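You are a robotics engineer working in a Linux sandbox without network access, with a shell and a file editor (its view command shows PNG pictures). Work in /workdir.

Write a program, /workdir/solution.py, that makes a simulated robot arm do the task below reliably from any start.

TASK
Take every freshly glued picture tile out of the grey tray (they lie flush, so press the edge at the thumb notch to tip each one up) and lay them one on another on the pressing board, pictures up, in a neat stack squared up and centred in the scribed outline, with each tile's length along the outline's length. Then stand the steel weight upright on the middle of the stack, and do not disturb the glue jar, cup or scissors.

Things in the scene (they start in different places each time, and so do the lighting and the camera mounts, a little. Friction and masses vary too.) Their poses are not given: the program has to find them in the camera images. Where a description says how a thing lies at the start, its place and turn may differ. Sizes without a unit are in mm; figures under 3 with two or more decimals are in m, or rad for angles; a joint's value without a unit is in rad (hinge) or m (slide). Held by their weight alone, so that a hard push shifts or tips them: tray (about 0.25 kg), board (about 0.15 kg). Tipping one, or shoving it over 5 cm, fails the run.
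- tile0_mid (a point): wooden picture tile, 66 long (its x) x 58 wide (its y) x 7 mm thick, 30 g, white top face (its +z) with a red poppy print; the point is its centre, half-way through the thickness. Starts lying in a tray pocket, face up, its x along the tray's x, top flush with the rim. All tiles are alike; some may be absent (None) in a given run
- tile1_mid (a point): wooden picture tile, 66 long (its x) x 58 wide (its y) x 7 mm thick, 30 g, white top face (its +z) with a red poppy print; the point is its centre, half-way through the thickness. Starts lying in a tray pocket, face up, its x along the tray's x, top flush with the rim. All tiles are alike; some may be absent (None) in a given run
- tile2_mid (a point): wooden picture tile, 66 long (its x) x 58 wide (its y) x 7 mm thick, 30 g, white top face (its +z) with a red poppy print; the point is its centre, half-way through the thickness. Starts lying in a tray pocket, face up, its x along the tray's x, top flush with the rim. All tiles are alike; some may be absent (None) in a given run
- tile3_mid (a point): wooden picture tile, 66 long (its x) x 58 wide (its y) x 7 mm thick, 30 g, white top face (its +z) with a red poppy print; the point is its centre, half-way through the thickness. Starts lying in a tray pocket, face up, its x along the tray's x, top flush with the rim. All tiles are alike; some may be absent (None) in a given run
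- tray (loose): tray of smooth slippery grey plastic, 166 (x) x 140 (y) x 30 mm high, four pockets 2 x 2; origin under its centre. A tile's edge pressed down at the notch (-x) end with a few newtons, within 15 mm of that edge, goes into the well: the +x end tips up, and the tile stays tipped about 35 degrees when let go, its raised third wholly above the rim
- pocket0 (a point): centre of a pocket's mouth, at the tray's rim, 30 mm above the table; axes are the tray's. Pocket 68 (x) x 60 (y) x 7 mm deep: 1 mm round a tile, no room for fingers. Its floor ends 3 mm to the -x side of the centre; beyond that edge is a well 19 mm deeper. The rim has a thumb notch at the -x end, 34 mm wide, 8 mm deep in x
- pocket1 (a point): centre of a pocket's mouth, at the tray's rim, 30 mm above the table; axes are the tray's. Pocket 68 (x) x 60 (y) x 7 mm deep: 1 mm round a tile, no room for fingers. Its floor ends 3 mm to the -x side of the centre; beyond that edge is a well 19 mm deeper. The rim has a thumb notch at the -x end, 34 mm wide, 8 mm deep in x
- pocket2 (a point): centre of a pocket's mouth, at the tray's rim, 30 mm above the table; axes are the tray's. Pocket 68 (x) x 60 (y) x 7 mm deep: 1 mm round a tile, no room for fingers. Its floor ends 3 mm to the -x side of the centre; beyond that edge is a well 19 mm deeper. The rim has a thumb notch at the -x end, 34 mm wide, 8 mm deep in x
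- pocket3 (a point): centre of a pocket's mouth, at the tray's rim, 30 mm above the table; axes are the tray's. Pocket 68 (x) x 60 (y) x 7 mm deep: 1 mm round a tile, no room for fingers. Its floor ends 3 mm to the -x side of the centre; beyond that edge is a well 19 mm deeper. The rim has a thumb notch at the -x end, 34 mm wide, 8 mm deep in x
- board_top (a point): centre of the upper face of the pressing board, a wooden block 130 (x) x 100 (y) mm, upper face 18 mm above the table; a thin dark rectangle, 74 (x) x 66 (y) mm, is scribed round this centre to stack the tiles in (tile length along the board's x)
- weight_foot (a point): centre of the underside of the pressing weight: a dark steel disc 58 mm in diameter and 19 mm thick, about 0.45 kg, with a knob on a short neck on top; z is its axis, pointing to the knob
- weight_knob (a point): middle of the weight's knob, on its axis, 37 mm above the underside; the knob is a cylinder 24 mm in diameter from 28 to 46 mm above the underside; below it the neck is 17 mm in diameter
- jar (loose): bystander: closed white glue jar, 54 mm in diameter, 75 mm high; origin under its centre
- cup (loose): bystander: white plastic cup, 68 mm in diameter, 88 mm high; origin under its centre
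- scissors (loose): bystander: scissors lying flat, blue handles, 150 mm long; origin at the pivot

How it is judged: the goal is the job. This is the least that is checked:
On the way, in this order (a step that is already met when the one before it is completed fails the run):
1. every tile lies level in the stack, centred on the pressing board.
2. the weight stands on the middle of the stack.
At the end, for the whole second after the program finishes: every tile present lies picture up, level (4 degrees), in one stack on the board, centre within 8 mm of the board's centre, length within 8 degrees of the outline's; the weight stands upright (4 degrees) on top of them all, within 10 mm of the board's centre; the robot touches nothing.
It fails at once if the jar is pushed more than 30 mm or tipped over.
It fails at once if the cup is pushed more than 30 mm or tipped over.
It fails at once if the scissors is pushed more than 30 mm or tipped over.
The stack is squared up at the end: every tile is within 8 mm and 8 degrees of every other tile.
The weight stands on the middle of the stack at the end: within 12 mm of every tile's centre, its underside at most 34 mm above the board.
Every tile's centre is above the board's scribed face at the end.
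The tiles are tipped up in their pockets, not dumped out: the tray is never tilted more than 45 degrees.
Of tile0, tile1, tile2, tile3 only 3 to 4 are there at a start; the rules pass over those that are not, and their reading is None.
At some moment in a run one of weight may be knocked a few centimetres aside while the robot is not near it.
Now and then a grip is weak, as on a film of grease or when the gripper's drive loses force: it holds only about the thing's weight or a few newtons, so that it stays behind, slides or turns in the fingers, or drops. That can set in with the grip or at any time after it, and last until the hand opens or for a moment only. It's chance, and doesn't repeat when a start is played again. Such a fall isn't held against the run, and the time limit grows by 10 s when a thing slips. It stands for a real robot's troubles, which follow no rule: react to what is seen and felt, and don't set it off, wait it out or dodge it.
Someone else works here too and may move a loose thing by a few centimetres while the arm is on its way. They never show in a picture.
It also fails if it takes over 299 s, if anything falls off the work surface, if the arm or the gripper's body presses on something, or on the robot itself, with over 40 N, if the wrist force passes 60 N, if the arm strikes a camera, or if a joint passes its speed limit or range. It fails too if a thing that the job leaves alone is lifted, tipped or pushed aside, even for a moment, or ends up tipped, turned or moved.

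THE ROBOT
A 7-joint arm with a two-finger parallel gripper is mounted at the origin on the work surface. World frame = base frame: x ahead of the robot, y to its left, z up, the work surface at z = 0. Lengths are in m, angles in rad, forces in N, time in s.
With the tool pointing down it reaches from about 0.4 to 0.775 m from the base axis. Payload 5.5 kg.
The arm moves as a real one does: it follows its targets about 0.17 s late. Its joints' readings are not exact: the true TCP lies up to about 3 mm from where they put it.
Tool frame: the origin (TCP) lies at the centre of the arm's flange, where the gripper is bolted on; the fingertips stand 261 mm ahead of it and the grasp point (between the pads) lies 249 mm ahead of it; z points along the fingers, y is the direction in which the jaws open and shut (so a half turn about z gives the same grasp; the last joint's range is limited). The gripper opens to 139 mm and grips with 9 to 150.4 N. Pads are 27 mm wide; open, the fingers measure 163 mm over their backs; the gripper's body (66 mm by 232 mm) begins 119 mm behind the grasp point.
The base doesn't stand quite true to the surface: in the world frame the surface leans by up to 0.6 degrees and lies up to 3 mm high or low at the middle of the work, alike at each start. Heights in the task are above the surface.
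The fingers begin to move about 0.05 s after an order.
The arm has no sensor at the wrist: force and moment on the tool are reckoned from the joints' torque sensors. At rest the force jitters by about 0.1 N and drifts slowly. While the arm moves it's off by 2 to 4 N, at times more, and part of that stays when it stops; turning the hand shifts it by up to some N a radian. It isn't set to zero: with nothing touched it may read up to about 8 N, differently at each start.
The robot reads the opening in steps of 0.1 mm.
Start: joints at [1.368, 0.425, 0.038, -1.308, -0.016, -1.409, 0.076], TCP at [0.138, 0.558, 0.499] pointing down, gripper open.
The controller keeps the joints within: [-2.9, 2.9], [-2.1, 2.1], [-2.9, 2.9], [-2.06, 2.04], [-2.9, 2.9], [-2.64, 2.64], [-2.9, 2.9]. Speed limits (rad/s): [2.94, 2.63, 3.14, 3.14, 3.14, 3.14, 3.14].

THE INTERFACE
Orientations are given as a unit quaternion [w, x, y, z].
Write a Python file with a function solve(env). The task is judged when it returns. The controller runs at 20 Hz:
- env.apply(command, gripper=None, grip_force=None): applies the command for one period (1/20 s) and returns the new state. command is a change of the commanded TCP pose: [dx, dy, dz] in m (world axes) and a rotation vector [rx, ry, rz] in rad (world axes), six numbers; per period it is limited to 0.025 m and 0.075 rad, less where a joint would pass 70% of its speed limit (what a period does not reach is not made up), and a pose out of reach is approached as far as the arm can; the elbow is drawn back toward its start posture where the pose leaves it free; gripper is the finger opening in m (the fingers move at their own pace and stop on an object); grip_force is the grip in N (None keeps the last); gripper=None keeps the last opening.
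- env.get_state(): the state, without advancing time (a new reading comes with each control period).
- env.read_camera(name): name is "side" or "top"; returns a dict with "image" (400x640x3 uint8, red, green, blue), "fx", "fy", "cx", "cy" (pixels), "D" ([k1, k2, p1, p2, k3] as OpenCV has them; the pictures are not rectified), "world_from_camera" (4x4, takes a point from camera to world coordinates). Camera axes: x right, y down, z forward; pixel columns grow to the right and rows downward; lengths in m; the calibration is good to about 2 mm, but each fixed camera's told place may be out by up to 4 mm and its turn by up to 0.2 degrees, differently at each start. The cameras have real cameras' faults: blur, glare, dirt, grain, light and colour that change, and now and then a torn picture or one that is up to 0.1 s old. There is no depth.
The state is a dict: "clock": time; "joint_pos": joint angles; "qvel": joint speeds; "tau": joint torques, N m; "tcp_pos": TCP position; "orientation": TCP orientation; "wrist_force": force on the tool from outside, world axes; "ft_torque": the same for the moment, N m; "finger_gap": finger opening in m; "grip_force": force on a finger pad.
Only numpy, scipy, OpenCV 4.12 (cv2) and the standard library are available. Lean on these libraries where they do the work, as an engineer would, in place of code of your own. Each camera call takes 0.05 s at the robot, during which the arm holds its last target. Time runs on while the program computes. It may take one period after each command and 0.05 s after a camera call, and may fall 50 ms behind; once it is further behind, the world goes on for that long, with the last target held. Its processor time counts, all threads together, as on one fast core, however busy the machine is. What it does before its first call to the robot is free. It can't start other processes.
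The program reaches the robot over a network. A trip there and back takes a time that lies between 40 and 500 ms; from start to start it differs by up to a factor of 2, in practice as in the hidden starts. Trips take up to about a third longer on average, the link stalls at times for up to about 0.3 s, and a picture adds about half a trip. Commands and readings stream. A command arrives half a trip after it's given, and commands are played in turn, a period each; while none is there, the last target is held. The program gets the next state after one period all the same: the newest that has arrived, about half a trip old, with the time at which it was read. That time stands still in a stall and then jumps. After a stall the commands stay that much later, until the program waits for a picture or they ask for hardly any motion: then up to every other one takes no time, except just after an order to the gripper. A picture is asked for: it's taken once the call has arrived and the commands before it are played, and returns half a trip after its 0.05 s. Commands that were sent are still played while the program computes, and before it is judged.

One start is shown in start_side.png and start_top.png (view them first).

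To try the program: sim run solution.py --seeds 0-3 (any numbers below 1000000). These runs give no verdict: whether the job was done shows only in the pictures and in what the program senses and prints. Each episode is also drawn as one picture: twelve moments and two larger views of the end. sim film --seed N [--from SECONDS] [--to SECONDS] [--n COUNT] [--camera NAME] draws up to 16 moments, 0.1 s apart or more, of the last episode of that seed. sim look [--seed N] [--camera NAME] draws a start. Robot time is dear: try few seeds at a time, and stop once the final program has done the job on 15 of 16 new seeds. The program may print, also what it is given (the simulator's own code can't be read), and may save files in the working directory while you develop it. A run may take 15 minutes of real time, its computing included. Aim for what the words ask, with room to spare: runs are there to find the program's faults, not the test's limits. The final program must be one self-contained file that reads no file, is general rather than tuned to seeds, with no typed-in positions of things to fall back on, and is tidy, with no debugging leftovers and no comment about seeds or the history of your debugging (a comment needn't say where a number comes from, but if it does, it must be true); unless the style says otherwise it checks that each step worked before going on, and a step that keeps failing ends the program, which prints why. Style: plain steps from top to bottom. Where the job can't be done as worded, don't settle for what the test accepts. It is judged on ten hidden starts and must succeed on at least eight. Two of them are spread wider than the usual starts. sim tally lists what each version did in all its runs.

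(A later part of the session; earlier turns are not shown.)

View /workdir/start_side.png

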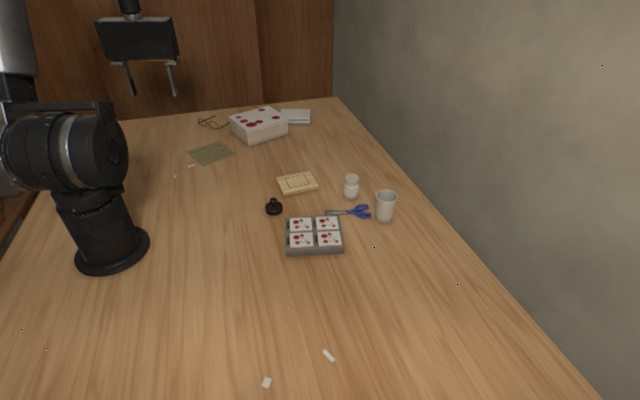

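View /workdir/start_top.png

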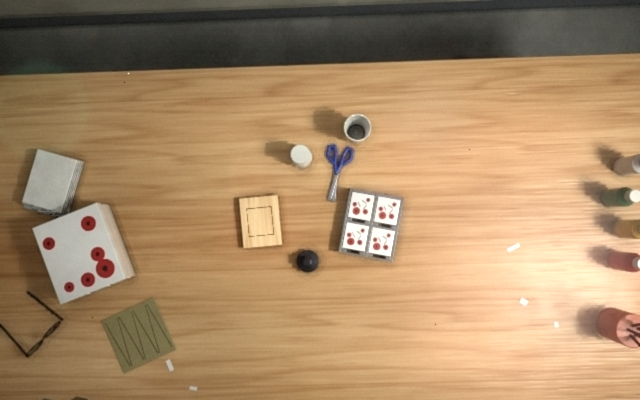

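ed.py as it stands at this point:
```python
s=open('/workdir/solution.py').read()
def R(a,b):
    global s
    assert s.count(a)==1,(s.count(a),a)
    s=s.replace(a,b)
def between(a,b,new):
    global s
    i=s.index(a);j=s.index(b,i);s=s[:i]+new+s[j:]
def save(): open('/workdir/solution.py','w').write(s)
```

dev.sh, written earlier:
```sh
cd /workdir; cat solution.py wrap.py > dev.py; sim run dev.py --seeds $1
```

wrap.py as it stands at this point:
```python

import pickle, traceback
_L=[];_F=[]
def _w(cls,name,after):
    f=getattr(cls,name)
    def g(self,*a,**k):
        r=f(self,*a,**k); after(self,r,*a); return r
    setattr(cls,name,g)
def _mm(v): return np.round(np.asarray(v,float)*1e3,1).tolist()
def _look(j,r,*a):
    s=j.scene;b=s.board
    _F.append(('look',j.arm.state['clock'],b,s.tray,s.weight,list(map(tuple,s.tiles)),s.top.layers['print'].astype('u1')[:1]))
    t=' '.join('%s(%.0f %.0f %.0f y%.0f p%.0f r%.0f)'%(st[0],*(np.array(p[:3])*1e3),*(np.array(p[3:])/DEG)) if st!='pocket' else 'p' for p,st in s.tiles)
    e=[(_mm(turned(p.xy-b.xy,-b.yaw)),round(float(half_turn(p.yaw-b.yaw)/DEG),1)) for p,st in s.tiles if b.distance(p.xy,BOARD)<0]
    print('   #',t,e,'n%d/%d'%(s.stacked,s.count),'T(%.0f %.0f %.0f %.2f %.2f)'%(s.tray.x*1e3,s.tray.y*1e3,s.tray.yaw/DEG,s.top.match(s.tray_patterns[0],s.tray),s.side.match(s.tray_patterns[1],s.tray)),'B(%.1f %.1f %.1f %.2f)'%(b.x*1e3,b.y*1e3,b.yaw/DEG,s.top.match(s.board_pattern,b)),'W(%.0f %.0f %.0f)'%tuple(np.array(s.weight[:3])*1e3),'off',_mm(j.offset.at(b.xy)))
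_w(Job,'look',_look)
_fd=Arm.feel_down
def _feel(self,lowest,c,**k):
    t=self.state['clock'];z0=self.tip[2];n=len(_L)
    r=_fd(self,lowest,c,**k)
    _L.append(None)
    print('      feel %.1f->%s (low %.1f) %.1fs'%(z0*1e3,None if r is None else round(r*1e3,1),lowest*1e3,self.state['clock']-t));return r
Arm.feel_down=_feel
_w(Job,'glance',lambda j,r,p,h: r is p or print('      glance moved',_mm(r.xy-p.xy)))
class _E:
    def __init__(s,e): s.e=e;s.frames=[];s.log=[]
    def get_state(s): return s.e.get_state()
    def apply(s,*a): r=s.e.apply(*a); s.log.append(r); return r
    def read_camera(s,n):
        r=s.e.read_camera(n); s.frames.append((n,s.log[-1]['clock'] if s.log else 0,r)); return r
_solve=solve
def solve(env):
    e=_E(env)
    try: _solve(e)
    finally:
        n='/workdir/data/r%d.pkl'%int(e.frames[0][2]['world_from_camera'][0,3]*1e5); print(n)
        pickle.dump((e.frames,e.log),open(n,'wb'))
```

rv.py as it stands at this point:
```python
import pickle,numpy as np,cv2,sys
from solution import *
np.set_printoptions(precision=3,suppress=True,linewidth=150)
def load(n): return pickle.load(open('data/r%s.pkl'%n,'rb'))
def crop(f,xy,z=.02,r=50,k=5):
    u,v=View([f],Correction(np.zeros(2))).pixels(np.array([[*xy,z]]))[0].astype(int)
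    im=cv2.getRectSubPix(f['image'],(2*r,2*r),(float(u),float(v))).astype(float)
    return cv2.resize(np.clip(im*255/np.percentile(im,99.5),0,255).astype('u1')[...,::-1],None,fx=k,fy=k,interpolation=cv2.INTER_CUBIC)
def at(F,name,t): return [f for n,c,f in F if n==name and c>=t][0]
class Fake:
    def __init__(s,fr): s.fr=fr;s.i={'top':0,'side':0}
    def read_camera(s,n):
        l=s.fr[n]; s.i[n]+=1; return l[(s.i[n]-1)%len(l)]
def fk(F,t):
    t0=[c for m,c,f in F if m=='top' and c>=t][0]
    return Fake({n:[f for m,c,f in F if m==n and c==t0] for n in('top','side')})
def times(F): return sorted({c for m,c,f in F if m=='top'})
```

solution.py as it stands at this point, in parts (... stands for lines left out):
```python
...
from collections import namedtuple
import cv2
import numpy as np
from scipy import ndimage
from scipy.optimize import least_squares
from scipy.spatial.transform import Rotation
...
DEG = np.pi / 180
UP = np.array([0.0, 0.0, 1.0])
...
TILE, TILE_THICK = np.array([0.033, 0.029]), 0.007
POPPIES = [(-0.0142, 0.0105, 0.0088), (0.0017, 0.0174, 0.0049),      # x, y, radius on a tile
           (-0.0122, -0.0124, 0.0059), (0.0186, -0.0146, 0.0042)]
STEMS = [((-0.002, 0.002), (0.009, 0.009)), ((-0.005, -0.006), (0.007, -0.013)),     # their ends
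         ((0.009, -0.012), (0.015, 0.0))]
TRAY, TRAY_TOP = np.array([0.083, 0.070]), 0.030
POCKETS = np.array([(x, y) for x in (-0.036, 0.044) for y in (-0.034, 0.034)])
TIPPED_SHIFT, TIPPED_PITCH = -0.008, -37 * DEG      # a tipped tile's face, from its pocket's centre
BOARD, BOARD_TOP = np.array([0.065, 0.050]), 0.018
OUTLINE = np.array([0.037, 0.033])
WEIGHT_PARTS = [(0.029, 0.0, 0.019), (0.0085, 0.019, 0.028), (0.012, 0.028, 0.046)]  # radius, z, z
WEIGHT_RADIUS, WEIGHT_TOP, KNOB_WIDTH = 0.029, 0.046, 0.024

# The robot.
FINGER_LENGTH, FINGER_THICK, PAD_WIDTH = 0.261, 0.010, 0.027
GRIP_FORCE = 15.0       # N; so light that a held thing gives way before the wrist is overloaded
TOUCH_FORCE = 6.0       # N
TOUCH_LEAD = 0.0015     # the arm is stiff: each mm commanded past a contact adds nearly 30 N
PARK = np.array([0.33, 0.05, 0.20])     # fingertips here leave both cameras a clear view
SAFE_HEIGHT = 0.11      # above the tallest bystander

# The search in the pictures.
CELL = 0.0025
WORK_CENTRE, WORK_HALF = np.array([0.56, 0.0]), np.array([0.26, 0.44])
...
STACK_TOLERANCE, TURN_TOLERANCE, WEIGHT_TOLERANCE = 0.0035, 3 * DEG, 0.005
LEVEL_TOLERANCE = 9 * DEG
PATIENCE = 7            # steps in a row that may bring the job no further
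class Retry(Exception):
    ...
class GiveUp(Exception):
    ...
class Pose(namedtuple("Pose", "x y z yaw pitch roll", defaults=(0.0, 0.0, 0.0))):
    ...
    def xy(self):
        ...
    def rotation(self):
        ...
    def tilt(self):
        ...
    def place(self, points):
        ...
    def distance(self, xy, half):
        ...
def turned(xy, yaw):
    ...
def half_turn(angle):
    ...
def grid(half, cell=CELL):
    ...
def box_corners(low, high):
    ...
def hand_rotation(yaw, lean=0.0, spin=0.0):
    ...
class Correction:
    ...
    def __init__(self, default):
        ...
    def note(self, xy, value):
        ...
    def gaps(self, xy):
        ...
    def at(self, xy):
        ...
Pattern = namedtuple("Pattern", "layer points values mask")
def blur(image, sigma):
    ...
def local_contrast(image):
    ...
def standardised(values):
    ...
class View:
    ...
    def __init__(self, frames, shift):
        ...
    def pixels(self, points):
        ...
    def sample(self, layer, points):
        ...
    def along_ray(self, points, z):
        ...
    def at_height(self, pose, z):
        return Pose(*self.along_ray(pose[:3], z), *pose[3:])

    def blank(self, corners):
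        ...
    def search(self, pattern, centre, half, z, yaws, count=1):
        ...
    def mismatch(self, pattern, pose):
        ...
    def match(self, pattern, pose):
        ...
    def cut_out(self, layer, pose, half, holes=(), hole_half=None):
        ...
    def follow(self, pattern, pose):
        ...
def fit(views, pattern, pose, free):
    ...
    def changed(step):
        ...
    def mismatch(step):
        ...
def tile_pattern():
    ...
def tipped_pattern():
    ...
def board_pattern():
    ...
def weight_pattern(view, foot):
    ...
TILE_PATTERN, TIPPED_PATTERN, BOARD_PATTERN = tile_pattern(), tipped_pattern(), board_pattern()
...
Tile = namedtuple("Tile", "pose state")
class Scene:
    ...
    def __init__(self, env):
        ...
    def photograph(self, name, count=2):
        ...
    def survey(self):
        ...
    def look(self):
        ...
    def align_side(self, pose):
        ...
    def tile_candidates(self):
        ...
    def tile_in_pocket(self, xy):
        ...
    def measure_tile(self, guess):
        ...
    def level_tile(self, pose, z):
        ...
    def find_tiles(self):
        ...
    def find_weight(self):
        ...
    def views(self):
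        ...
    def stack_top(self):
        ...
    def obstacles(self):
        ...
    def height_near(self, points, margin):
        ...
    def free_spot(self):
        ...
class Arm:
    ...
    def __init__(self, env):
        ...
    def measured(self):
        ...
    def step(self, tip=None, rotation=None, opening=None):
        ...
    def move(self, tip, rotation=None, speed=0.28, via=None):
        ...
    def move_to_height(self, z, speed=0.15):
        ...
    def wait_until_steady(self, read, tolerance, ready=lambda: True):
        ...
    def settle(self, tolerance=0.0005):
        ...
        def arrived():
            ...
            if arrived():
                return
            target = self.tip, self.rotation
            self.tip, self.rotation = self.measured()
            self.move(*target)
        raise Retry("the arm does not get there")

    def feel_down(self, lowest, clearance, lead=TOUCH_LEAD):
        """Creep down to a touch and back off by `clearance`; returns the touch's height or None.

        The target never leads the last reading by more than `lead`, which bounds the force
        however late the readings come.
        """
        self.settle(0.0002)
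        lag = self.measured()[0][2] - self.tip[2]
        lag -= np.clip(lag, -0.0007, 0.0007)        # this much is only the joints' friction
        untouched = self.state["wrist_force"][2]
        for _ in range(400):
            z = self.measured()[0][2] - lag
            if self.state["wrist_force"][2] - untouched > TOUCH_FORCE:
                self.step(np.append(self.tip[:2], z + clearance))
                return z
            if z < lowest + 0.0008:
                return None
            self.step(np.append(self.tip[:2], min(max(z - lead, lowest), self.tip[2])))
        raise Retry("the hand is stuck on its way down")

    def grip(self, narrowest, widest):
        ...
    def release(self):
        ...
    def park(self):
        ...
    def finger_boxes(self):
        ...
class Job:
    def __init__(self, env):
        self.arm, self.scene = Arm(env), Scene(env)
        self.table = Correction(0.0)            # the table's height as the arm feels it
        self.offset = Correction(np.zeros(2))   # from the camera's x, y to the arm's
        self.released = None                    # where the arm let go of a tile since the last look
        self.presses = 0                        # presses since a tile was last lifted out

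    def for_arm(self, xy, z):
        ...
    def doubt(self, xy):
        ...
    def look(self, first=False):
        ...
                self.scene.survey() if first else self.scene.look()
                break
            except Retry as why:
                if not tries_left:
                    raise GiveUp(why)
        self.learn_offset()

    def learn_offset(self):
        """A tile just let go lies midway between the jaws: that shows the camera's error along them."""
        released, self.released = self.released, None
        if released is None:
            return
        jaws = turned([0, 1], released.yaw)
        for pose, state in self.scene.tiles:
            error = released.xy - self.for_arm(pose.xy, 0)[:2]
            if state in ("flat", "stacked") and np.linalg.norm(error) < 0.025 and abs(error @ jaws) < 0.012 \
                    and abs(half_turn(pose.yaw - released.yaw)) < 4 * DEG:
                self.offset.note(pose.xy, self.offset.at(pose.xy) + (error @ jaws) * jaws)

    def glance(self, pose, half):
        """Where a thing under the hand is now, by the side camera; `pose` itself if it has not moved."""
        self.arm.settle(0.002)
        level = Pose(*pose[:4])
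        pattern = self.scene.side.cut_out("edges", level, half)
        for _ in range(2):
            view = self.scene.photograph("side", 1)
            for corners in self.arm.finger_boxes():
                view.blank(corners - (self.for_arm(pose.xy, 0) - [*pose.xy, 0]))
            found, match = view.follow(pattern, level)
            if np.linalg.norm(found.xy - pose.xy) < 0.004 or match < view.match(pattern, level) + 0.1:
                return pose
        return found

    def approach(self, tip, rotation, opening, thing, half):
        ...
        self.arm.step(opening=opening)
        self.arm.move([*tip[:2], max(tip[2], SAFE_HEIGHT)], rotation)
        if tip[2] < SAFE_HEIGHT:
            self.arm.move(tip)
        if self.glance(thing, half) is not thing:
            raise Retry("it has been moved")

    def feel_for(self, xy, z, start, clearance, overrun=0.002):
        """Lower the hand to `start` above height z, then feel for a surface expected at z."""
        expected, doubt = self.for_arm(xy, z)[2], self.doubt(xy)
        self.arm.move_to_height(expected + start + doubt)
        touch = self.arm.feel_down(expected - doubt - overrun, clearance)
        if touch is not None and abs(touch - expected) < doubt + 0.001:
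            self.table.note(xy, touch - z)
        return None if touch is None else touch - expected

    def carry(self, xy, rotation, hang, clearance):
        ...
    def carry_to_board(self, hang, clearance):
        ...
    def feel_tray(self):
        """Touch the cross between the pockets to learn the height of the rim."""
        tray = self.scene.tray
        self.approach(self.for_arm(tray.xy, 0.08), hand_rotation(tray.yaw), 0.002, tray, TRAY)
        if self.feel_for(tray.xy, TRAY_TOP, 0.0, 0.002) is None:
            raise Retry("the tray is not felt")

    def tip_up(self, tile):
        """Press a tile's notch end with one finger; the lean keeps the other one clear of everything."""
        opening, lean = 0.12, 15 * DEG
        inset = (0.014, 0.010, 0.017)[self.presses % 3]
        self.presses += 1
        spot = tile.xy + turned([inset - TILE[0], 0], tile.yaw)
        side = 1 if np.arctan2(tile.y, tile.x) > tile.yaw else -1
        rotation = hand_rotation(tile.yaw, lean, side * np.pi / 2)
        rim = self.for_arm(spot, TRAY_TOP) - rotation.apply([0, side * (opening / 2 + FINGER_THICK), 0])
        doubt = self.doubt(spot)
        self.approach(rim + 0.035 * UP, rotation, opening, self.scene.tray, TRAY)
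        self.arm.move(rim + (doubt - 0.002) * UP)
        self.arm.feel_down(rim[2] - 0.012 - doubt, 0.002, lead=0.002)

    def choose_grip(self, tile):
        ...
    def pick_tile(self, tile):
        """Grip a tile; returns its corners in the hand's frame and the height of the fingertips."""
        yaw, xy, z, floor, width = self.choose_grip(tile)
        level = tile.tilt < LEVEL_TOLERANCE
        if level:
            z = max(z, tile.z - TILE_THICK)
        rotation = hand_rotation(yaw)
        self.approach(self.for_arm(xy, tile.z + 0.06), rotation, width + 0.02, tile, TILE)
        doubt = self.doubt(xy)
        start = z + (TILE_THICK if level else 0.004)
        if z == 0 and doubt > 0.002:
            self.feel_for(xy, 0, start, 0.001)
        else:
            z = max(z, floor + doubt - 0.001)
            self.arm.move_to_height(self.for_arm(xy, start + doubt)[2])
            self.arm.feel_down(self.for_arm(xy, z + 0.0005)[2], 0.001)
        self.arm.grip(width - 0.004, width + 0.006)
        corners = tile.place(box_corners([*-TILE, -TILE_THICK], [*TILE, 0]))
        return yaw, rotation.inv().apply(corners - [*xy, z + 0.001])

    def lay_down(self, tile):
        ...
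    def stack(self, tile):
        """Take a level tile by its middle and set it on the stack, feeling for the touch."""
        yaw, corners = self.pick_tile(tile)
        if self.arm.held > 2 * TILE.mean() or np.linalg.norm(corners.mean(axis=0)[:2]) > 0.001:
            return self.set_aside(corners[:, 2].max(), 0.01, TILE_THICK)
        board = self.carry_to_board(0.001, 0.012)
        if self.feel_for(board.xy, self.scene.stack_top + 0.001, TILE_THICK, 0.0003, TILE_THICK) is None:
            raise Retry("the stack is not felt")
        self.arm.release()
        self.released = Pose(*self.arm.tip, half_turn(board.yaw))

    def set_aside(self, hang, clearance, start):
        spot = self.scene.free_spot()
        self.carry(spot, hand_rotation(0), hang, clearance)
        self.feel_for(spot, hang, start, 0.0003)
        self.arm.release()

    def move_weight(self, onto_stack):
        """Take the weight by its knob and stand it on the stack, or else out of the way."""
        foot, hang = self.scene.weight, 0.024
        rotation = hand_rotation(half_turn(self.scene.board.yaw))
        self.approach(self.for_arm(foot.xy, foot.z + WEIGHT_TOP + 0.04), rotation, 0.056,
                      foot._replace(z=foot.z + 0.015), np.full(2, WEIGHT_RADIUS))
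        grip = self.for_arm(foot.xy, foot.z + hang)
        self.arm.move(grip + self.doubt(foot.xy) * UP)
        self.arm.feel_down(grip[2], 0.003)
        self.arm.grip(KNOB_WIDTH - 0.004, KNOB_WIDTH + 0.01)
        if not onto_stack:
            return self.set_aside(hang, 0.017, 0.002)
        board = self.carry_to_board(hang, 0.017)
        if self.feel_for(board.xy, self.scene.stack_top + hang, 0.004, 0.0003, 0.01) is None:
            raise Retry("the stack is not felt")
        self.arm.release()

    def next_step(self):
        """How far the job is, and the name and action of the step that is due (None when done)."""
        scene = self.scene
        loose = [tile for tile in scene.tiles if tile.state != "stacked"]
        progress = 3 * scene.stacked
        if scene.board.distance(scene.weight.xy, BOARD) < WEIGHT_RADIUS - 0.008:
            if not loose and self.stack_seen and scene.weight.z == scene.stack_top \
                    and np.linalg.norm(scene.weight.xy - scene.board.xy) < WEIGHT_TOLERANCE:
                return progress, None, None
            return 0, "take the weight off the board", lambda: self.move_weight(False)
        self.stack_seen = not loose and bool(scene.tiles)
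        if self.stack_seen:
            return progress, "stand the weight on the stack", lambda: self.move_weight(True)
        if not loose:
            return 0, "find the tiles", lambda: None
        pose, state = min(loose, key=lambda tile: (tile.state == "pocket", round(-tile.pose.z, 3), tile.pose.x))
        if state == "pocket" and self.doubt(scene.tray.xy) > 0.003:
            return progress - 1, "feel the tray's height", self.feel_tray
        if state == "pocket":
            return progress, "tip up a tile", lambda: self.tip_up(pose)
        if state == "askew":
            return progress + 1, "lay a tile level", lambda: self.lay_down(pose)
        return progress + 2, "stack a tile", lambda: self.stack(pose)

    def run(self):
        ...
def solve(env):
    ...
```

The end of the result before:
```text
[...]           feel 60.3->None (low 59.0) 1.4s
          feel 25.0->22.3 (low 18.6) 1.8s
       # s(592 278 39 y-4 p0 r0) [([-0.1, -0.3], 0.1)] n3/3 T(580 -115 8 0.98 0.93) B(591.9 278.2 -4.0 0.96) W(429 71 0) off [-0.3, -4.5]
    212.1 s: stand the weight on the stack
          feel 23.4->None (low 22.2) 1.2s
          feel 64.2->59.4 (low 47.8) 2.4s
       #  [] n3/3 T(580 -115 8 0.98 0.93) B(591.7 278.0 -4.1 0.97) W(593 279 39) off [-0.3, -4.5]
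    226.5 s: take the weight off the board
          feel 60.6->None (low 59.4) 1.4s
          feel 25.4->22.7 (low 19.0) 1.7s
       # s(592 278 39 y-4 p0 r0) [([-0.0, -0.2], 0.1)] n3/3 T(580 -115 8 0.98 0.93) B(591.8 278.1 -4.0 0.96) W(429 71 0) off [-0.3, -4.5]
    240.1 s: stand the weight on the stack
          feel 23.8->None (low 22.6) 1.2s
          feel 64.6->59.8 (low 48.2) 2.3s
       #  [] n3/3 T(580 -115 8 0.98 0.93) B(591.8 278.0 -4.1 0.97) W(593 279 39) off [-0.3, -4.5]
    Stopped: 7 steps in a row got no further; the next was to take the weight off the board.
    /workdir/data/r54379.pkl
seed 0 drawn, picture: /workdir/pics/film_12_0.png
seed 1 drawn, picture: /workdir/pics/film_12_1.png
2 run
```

```bash
cd /workdir; python3 - <<'E'
from ed import *
R("return Pose(*self.along_ray(pose[:3], z), *pose[3:])","return Pose(*self.along_ray(pose[:3], z)[:2], z, *pose[3:])")
R("scene.weight.z == scene.stack_top","np.isclose(scene.weight.z, scene.stack_top)")
R('''                self.step(np.append(self.tip[:2], z + clearance))
''','''                self.step(np.append(self.tip[:2], z + clearance))
                for _ in range(6):
                    self.step()
''')
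R('''    def feel_down(self, lowest, clearance, lead=TOUCH_LEAD):
        """Creep down to a touch and back off by `clearance`; returns''','''    def feel_down(self, lowest, lead=TOUCH_LEAD):
        """Creep down to a touch and back off a little; returns''')
R("z + clearance))","z + BACK_OFF))")
R("PARK =","BACK_OFF = 0.0014\nPARK =")
R("TOUCH_FORCE = 6.0","TOUCH_FORCE = 8.0")
R("def feel_for(self, xy, z, start, clearance, overrun=0.002):","def feel_for(self, xy, z, start, overrun=0.002):")
R("expected - doubt - overrun, clearance)","expected - doubt - overrun)")
R("TRAY_TOP, 0.0, 0.002)","TRAY_TOP, 0.0)")
R("- doubt, 0.002, lead","- doubt, lead")
R("self.feel_for(xy, 0, start, 0.001)","self.feel_for(xy, 0, start)")
R("z + 0.0005)[2], 0.001)","z + 0.0005)[2])")
R("TILE_THICK, 0.0003, TILE_THICK)","TILE_THICK, overrun=TILE_THICK)")
R("hang, start, 0.0003)","hang, start)")
R("grip[2], 0.003)","grip[2])")
R("0.004, 0.0003, 0.01)","0.004, overrun=0.01)")
R("(0.014, 0.010, 0.017)","(0.014, 0.018, 0.010)")
R("rotation, width + 0.02, tile, TILE)","rotation, opening, tile, TILE)")
R('''        rotation = hand_rotation(yaw)
''','''        rotation, opening = hand_rotation(yaw), width + (0.018 if self.offset.samples else 0.026)
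''')
R('''        self.presses = 0                        #''','''        self.nudged = None                      # the tray, and the grip in it, since the last look
        self.presses = 0                        #''')
between("    def learn_offset","    def glance",'''    def correct_offset(self, xy, yaw, offset):
        """Adopt that part of a measured offset which lies along jaws that had the heading `yaw`."""
        jaws, known = turned([0, 1], yaw), self.offset.at(xy)
        if abs((offset - known) @ jaws) < 0.012:
            self.offset.note(xy, known + ((offset - known) @ jaws) * jaws)

    def learn_offset(self):
        """The jaws centre what they close on, so where it is seen next shows the camera's error."""
        if self.released:
            for pose, state in self.scene.tiles:
                if state in ("flat", "stacked") and np.linalg.norm(self.released.xy - pose.xy) < 0.025 \\
                        and abs(half_turn(pose.yaw - self.released.yaw)) < 4 * DEG:
                    self.correct_offset(pose.xy, self.released.yaw, self.released.xy - pose.xy)
        if self.nudged:
            (tray, seen, gripped), now = self.nudged, self.scene.tray
            seen_now = now.xy + turned(seen - tray.xy, now.yaw - tray.yaw)
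            self.correct_offset(now.xy, tray.yaw, gripped - seen_now)
        self.released = self.nudged = None

''')
R('''        self.arm.grip(width - 0.004, width + 0.006)
''','''        self.arm.grip(width - 0.004, width + 0.006)
        if tile.pitch == TIPPED_PITCH:
            self.nudged = self.scene.tray, xy, self.arm.tip[:2]
''')
save()
w=open('wrap.py').read()
w=w.replace("def _feel(self,lowest,c,**k):","def _feel(self,lowest,**k):").replace("_fd(self,lowest,c,**k)","_fd(self,lowest,**k)")
w=w.replace("self.state['clock']-t));return r","self.state['clock']-t),'' if r is None else [round(s['wrist_force'][2]) for s in self.env.log[-12:]]);return r")
w=w.replace("s.frames.append((n,s.log[-1]['clock'] if s.log else 0,r))","s.frames.append((n,s.log[-1]['clock'] if s.log else 0,r))")
w=w.replace("pickle.dump((e.frames,e.log),open(n,'wb'))","pickle.dump(([(a,b,dict(c,image=cv2.imencode('.png',c['image'][60:380,110:530])[1])) for a,b,c in e.frames],e.log),open(n,'wb'))")
w=w.replace("'off',_mm(j.offset.at(b.xy))","'off',_mm(j.offset.at(b.xy)),_mm(j.offset.at(s.tray.xy))")
open('wrap.py','w').write(w)
r=open('rv.py').read()
r=r.replace("def load(n): return pickle.load(open('data/r%s.pkl'%n,'rb'))","""def load(n):
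    F,L=pickle.load(open('data/r%s.pkl'%n,'rb'))
    for a,b,c in F: c['image']=cv2.copyMakeBorder(cv2.imdecode(c['image'],1),60,20,110,110,cv2.BORDER_REPLICATE)
    return F,L""")
open('rv.py','w').write(r)
E
rm data/r*.pkl; sh dev.sh 133,105,116
```

```text
seed 133: ran (235.07 s, 16.27 s of it while the program computed)
  peaks (forces smoothed over 0.04 s; joint_speed as a share of its limit): {'wrist_N': 36.04, 'joint_speed': 0.49}; upsets: ['board was moved 21 mm at 40.1 s']
  printed:
       # p p p p [] n0/4 T(510 161 4 1.00 1.00) B(647.1 -126.7 16.9 1.00) W(486 -76 0) off [0.0, 0.0] [0.0, 0.0]
      1.9 s: feel the tray's height
          feel 39.0->26.3 (low 19.0) 5.3s [1, 0, 0, 5, 11, 15, 20, 25, 30, 20, 0, 0]
       # p p p p [] n0/4 T(511 162 4 0.92 0.92) B(647.2 -126.7 16.9 1.00) W(485 -78 0) off [0.0, 0.0] [0.0, 0.0]
     16.9 s: tip up a tile
          feel 44.8->36.5 (low 30.1) 2.9s [1, 3, 4, 8, 11, 15, 18, 21, 23, 21, 15, 10]
       # p a(467 192 29 y3 p-37 r0) p p [] n0/4 T(511 162 3 0.84 0.87) B(647.1 -126.7 16.9 1.00) W(485 -78 0) off [0.0, 0.0] [0.0, 0.0]
     28.8 s: lay a tile level
          feel 32.3->None (low 27.8) 2.3s 
       # p p p f(378 -192 7 y17 p0 r0) [] n0/4 T(509 160 5 0.80 0.99) B(643.3 -147.0 16.8 0.97) W(486 -75 0) off [-0.3, 1.4] [-0.3, 2.4]
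     44.6 s: stack a tile
          feel 11.3->-0.4 (low -13.7) 4.9s [1, 0, 0, 9, 18, 21, 25, 32, 36, 36, 24, 11]
          feel 30.3->17.4 (low 4.2) 5.6s [1, 1, 6, 8, 11, 15, 18, 20, 21, 22, 19, 14]
       # p p p s(644 -146 25 y17 p0 r0) [([0.6, 0.5], 0.2)] n1/4 T(509 161 4 0.92 0.95) B(643.3 -147.0 16.9 0.97) W(485 -80 0) off [-0.1, 1.0] [-0.3, 2.4]
     67.7 s: tip up a tile
          feel 45.0->36.5 (low 30.3) 2.9s [2, 2, 4, 7, 10, 13, 17, 20, 21, 18, 11, 7]
       # a(470 125 29 y4 p-37 r0) p p s(644 -146 25 y17 p0 r0) [([0.5, 0.4], 0.2)] n1/4 T(509 162 4 0.80 0.94) B(643.3 -146.9 16.9 0.96) W(485 -80 0) off [-0.1, 1.0] [-0.3, 2.4]
     79.5 s: lay a tile level
          feel 32.4->None (low 27.9) 2.3s 
       # p p f(378 -190 7 y17 p0 r0) s(644 -146 25 y17 p0 r0) [([0.6, 0.4], 0.3)] n1/4 T(510 164 4 0.95 0.94) B(643.2 -147.0 16.9 0.97) W(486 -78 0) off [-0.1, 1.0] [-0.2, 0.5]
     94.9 s: stack a tile
          feel 7.8->None (low 0.3) 3.2s 
          feel 32.6->24.7 (low 16.2) 4.5s [1, 1, 4, 7, 10, 13, 15, 19, 21, 22, 22, 14]
       # p p s(643 -147 32 y17 p0 r0) [([0.1, 0.2], 0.0)] n2/4 T(510 163 3 0.84 0.92) B(643.3 -147.2 16.9 0.86) W(485 -80 0) off [-0.1, 0.9] [-0.2, 0.5]
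    115.1 s: tip up a tile
          feel 44.5->36.0 (low 30.5) 2.9s [1, 3, 5, 7, 10, 14, 16, 18, 20, 15, 10, 6]
       # p a(546 199 29 y4 p-37 r0) s(643 -147 32 y17 p0 r0) [([0.1, 0.1], -0.1)] n2/4 T(511 164 4 0.96 0.92) B(643.3 -147.1 16.9 0.86) W(485 -80 0) off [-0.1, 0.9] [-0.2, 0.5]
    127.2 s: lay a tile level
          feel 32.8->None (low 28.3) 2.3s 
       # p f(378 -191 7 y16 p0 r0) s(643 -147 32 y17 p0 r0) [([0.1, 0.1], -0.1)] n2/4 T(509 162 4 0.93 0.96) B(643.3 -147.0 16.9 0.85) W(486 -79 0) off [-0.1, 1.0] [-0.3, 2.6]
    143.9 s: stack a tile
          feel 7.8->None (low 0.3) 3.1s 
          feel 39.9->31.6 (low 23.5) 4.3s [2, 2, 2, 9, 11, 13, 16, 19, 22, 22, 16, 8]
       # p s(643 -147 39 y17 p0 r0) [([0.0, 0.1], 0.3)] n3/4 T(509 163 5 0.95 0.94) B(643.3 -147.1 16.8 0.85) W(485 -80 0) off [-0.1, 1.0] [-0.3, 2.6]
    164.0 s: tip up a tile
          feel 44.4->36.4 (low 30.6) 3.1s [5, 6, 8, 10, 12, 15, 18, 20, 21, 22, 22, 15]
       # a(550 131 29 y4 p-37 r0) s(643 -147 39 y17 p0 r0) [([0.1, 0.1], 0.3)] n3/4 T(509 162 4 0.89 0.93) B(643.3 -147.2 16.9 0.85) W(486 -77 0) off [-0.1, 1.0] [-0.3, 2.6]
    176.6 s: lay a tile level
          feel 32.8->None (low 28.3) 2.3s 
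       # f(378 -191 7 y18 p0 r0) s(643 -147 39 y17 p0 r0) [([0.0, 0.1], 0.4)] n3/4 T(510 163 4 0.91 0.81) B(643.3 -147.2 16.9 0.84) W(485 -79 0) off [-0.1, 1.0] [-0.3, 1.7]
    193.1 s: stack a tile
          feel 7.8->None (low 0.3) 3.1s 
          feel 46.8->38.7 (low 30.4) 4.5s [1, 2, 5, 8, 11, 14, 17, 20, 22, 23, 12, 4]
       # s(643 -147 46 y17 p0 r0) [([-0.1, 0.1], 0.5)] n4/4 T(507 165 4 0.91 0.81) B(643.2 -147.2 16.8 0.84) W(485 -79 0) off [-0.1, 0.8] [-0.3, 1.7]
    213.2 s: stand the weight on the stack
          feel 26.6->None (low 22.6) 2.0s 
          feel 73.9->69.1 (low 57.5) 3.1s [-3, -3, 1, 3, 5, 9, 12, 15, 16, 17, 16, 10]
       #  [] n4/4 T(509 161 4 0.67 0.94) B(643.2 -147.0 16.8 0.84) W(643 -146 46) off [-0.1, 0.8] [-0.3, 1.7]
    Done: 4 tiles are stacked under the weight.
    /workdir/data/r55963.pkl
seed 105: ran (217.42 s, 17.23 s of it while the program computed)
  peaks (forces smoothed over 0.04 s; joint_speed as a share of its limit): {'wrist_N': 38.31, 'joint_speed': 0.45}; upsets: ['weight knocked at 41.1 s', 'board was moved 29 mm at 44.2 s']
  printed:
       # p p p p [] n0/4 T(533 -160 21 1.00 1.00) B(567.3 228.7 -21.5 1.00) W(485 82 0) off [0.0, 0.0] [0.0, 0.0]
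      1.9 s: feel the tray's height
          feel 39.0->28.7 (low 19.0) 4.7s [4, 4, 4, 6, 9, 13, 16, 20, 23, 25, 25, 26]
       # p p p p [] n0/4 T(533 -160 21 1.00 1.00) B(567.3 228.6 -21.5 1.00) W(485 82 0) off [0.0, 0.0] [0.0, 0.0]
     14.5 s: tip up a tile
          feel 47.2->41.2 (low 32.5) 2.8s [2, 4, 5, 8, 11, 13, 15, 17, 19, 20, 19, 8]
       # p p p p [] n0/4 T(534 -160 20 0.99 1.00) B(567.3 228.6 -21.4 0.99) W(485 82 0) off [0.0, 0.0] [0.0, 0.0]
     24.3 s: tip up a tile
          feel 47.1->42.8 (low 32.6) 2.3s [3, 5, 6, 8, 11, 12, 14, 16, 17, 19, 16, 10]
       # p a(485 -141 29 y19 p-37 r0) p p [] n0/4 T(537 -159 19 0.98 0.93) B(567.3 228.6 -21.5 1.00) W(485 82 0) off [0.0, 0.0] [0.0, 0.0]
     33.6 s: lay a tile level
          feel 34.7->None (low 30.2) 2.0s 
       # p p p f(382 198 7 y-21 p0 r0) [] n0/4 T(534 -155 18 0.99 0.98) B(589.7 247.3 -21.3 0.97) W(442 108 0) off [-3.1, -7.4] [-3.4, -6.5]
     48.0 s: stack a tile
          feel 13.9->-3.4 (low -11.5) 6.1s [0, 1, 1, 7, 20, 25, 28, 37, 42, 35, 22, 6]
          feel 28.1->14.6 (low 4.0) 4.8s [1, 1, 1, 9, 10, 13, 16, 19, 20, 21, 19, 11]
       # p p p s(589 246 25 y-21 p0 r0) [([0.2, -1.3], -0.2)] n1/4 T(534 -155 18 0.99 0.98) B(589.7 247.3 -21.3 0.97) W(443 110 0) off [-2.6, -6.2] [-3.4, -6.5]
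     69.3 s: tip up a tile
          feel 47.0->38.1 (low 32.5) 3.0s [2, 4, 6, 8, 11, 15, 18, 20, 20, 12, 4, 2]
       # a(505 -200 29 y19 p-37 r0) p p s(589 246 25 y-21 p0 r0) [([0.1, -1.3], -0.2)] n1/4 T(535 -155 19 0.98 0.91) B(589.7 247.3 -21.3 0.97) W(443 110 0) off [-2.6, -6.2] [-3.4, -6.5]
     79.3 s: lay a tile level
          feel 34.6->None (low 30.1) 2.2s 
       # p p f(373 238 7 y-20 p0 r0) s(589 246 25 y-21 p0 r0) [([0.1, -1.3], -0.2)] n1/4 T(534 -155 18 0.98 0.97) B(589.7 247.3 -21.3 0.96) W(443 110 0) off [-2.6, -6.2] [-3.0, -7.7]
     94.8 s: stack a tile
          feel 5.5->None (low -2.0) 2.7s 
          feel 29.8->25.4 (low 13.4) 2.5s [4, 5, 6, 9, 10, 12, 13, 15, 17, 18, 17, 12]
       # p p s(589 247 32 y-21 p0 r0) [([-0.2, -0.2], 0.5)] n2/4 T(534 -154 18 0.94 0.98) B(589.7 247.4 -21.4 0.87) W(443 110 0) off [-2.6, -6.2] [-3.0, -7.7]
    111.3 s: tip up a tile
          feel 46.8->37.6 (low 32.7) 4.0s [3, 4, 5, 8, 9, 12, 14, 16, 18, 20, 21, 19]
       # p a(559 -111 29 y18 p-37 r0) s(589 247 32 y-21 p0 r0) [([-0.2, -0.1], 0.1)] n2/4 T(534 -154 18 0.98 0.89) B(589.7 247.3 -21.3 0.96) W(443 110 0) off [-2.6, -6.2] [-3.0, -7.7]
    122.5 s: lay a tile level
          feel 34.9->None (low 30.4) 2.1s 
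       # p f(373 239 7 y-22 p0 r0) s(589 247 32 y-21 p0 r0) [([-0.3, -0.1], 0.1)] n2/4 T(534 -156 18 0.98 0.96) B(589.7 247.3 -21.3 0.96) W(443 110 0) off [-2.6, -6.2] [-3.5, -6.2]
    137.8 s: stack a tile
          feel 5.5->None (low -2.0) 2.7s 
          feel 36.8->29.7 (low 20.4) 3.2s [2, 2, 1, 2, 9, 10, 14, 17, 19, 20, 18, 12]
       # p s(589 247 39 y-21 p0 r0) [([-0.5, -0.0], -0.0)] n3/4 T(534 -155 17 0.96 0.97) B(589.6 247.2 -21.2 0.93) W(443 110 0) off [-2.6, -6.0] [-3.5, -6.2]
    154.4 s: tip up a tile
          feel 46.7->39.0 (low 32.9) 2.9s [1, 3, 5, 8, 10, 13, 15, 18, 16, 7, 3, -1]
       # a(579 -177 29 y18 p-37 r0) s(589 247 39 y-21 p0 r0) [([-0.5, -0.2], 0.1)] n3/4 T(534 -156 18 0.98 0.89) B(589.7 247.3 -21.2 0.93) W(443 110 0) off [-2.6, -6.0] [-3.5, -6.2]
    164.3 s: lay a tile level
          feel 34.9->None (low 30.4) 2.3s 
       # f(373 239 7 y-21 p0 r0) s(589 247 39 y-21 p0 r0) [([-0.5, -0.1], 0.0)] n3/4 T(533 -156 18 0.98 0.95) B(589.7 247.3 -21.2 0.93) W(443 110 0) off [-2.6, -6.0] [-3.4, -6.5]
    180.3 s: stack a tile
          feel 5.5->None (low -2.0) 3.2s 
          feel 44.9->36.7 (low 28.5) 3.4s [0, 1, 1, 7, 10, 12, 17, 19, 21, 22, 20, 13]
       # s(589 247 46 y-21 p0 r0) [([-0.5, -0.1], 0.0)] n4/4 T(533 -156 18 0.98 0.95) B(589.7 247.4 -21.2 0.89) W(443 110 0) off [-2.6, -6.1] [-3.4, -6.5]
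    197.7 s: stand the weight on the stack
          feel 23.9->None (low 20.8) 1.8s 
          feel 71.9->65.6 (low 55.5) 3.6s [-3, -2, 5, 6, 9, 12, 14, 16, 17, 17, 14, 10]
       #  [] n4/4 T(533 -156 18 0.98 0.95) B(589.6 247.0 -21.1 0.93) W(592 247 46) off [-2.6, -6.1] [-3.4, -6.5]
    Done: 4 tiles are stacked under the weight.
    /workdir/data/r54783.pkl
seed 116: stopped at 192.37 s: the force at the wrist passed 60 N (192.37 s, 15.85 s of it while the program computed)
  peaks (forces smoothed over 0.04 s; joint_speed as a share of its limit): {'wrist_N': 60.99, 'joint_speed': 0.47}; upsets: ['weight knocked at 52.5 s']
  printed:
       # p p p [] n0/3 T(625 -130 40 1.00 1.00) B(611.6 247.1 -18.7 1.00) W(587 40 0) off [0.0, 0.0] [0.0, 0.0]
      1.9 s: feel the tray's height
          feel 39.0->28.3 (low 19.0) 4.5s [-1, -1, 0, 3, 8, 13, 18, 21, 18, 6, -1, -1]
       # p p p [] n0/3 T(625 -130 40 0.99 1.00) B(611.6 246.9 -18.7 0.99) W(587 40 0) off [0.0, 0.0] [0.0, 0.0]
     15.0 s: tip up a tile
          feel 46.8->36.5 (low 32.1) 3.6s [1, 2, 4, 7, 10, 13, 15, 17, 18, 19, 15, 8]
       # p a(569 -131 29 y40 p-37 r0) p [] n0/3 T(625 -130 40 0.97 0.90) B(611.6 246.9 -18.7 0.98) W(587 40 0) off [0.0, 0.0] [0.0, 0.0]
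     25.4 s: lay a tile level
          feel 34.3->None (low 29.8) 2.1s 
       # p p f(440 70 7 y-19 p0 r0) [] n0/3 T(621 -127 39 0.97 0.96) B(611.6 247.0 -18.7 1.00) W(587 40 0) off [1.1, -1.0] [3.4, -3.8]
     39.0 s: stack a tile
          feel 11.4->-2.6 (low -9.8) 6.2s [0, 0, 0, 1, 16, 19, 21, 27, 33, 30, 22, 5]
          feel 29.3->13.6 (low 4.1) 6.1s [0, 4, 6, 7, 9, 11, 13, 13, 14, 14, 14, 12]
       # p p s(611 237 25 y-19 p0 r0) [([2.9, -1.6], -0.2)] n1/3 T(621 -127 39 0.87 0.36) B(608.8 239.0 -18.5 0.97) W(590 -29 0) off [4.3, 8.4] [3.4, -3.8]
     62.4 s: tip up a tile
          feel 46.6->37.2 (low 32.0) 3.2s [-1, 0, 2, 4, 7, 10, 14, 16, 16, 10, 2, 0]
       # a(609 -181 29 y39 p-37 r0) p s(611 237 25 y-19 p0 r0) [([2.9, -1.6], -0.2)] n1/3 T(621 -126 39 0.86 0.35) B(608.8 239.1 -18.6 0.97) W(590 -29 0) off [4.3, 8.4] [3.4, -3.8]
     72.9 s: lay a tile level
          feel 34.2->None (low 29.7) 2.2s 
       # p f(469 71 7 y-19 p0 r0) s(611 237 25 y-19 p0 r0) [([2.9, -1.6], -0.2)] n1/3 T(621 -127 39 0.86 0.36) B(608.8 239.1 -18.5 0.97) W(590 -29 0) off [4.3, 8.4] [3.3, -3.6]
     87.0 s: stack a tile
          feel 6.1->None (low -1.4) 2.8s 
             it slipped out of the fingers
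       # p f(469 77 7 y-22 p0 r0) s(611 237 25 y-19 p0 r0) [([2.9, -1.6], -0.1)] n1/3 T(621 -127 39 0.86 0.36) B(608.7 239.1 -18.6 0.97) W(590 -29 0) off [4.3, 8.4] [3.3, -3.6]
     97.2 s: stack a tile
          feel 6.1->None (low -1.4) 3.0s 
             it slipped out of the fingers
       # p f(467 78 7 y-23 p0 r0) s(611 237 25 y-19 p0 r0) [([2.9, -1.6], -0.2)] n1/3 T(621 -127 39 0.86 0.36) B(608.7 239.1 -18.5 0.97) W(590 -29 0) off [4.3, 8.4] [3.3, -3.6]
    107.6 s: stack a tile
          feel 6.1->None (low -1.4) 3.2s 
          feel 29.0->22.1 (low 12.3) 3.2s [-1, -2, 5, 6, 7, 10, 12, 14, 15, 15, 15, 12]
       # p f(614 246 32 y-18 p0 r0) [([2.5, 7.9], 0.2)] n1/3 T(621 -127 39 0.84 0.37) B(608.7 239.3 -18.6 0.81) W(590 -29 0) off [1.7, 0.7] [3.3, -3.6]
    125.1 s: stack a tile
          feel 29.5->None (low 22.0) 3.5s 
          feel 30.3->22.3 (low 13.9) 3.3s [-2, -1, -1, 4, 7, 7, 8, 13, 14, 14, 13, 10]
       # p s(609 239 32 y-19 p0 r0) [([0.2, -0.2], -0.2)] n2/3 T(621 -127 39 0.86 0.36) B(608.8 239.1 -18.6 0.97) W(590 -29 0) off [1.8, 1.0] [3.3, -3.6]
    141.6 s: tip up a tile
          feel 46.3->36.1 (low 32.5) 4.0s [2, 3, 5, 7, 10, 12, 14, 16, 18, 20, 18, 9]
       # a(670 -132 29 y39 p-37 r0) s(609 239 32 y-19 p0 r0) [([0.2, -0.2], -0.3)] n2/3 T(621 -127 39 0.86 0.34) B(608.8 239.1 -18.6 0.97) W(590 -29 0) off [1.8, 1.0] [3.3, -3.6]
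    153.0 s: lay a tile level
          feel 34.4->None (low 29.9) 2.1s 
       # f(469 70 7 y-19 p0 r0) s(609 239 32 y-19 p0 r0) [([0.2, -0.2], -0.3)] n2/3 T(620 -127 39 0.86 0.39) B(608.8 239.1 -18.6 0.97) W(590 -29 0) off [1.8, 1.0] [3.1, -3.3]
    168.0 s: stack a tile
          feel 6.1->None (low -1.4) 2.9s 
          feel 37.5->29.2 (low 21.1) 3.6s [-1, -1, -1, 4, 7, 8, 11, 13, 14, 14, 13, 11]
       # s(611 239 39 y-18 p0 r0) [([2.3, 0.3], 0.3)] n3/3 T(620 -128 39 0.86 0.38) B(608.7 239.0 -18.6 0.91) W(590 -28 0) off [1.7, 0.7] [3.1, -3.3]
    185.7 s: stand the weight on the stack
    /workdir/data/r58142.pkl
seed 105 drawn, picture: /workdir/pics/film_15_105.png
seed 116 drawn, picture: /workdir/pics/film_15_116.png
seed 133 drawn, picture: /workdir/pics/film_15_133.png
3 run
```

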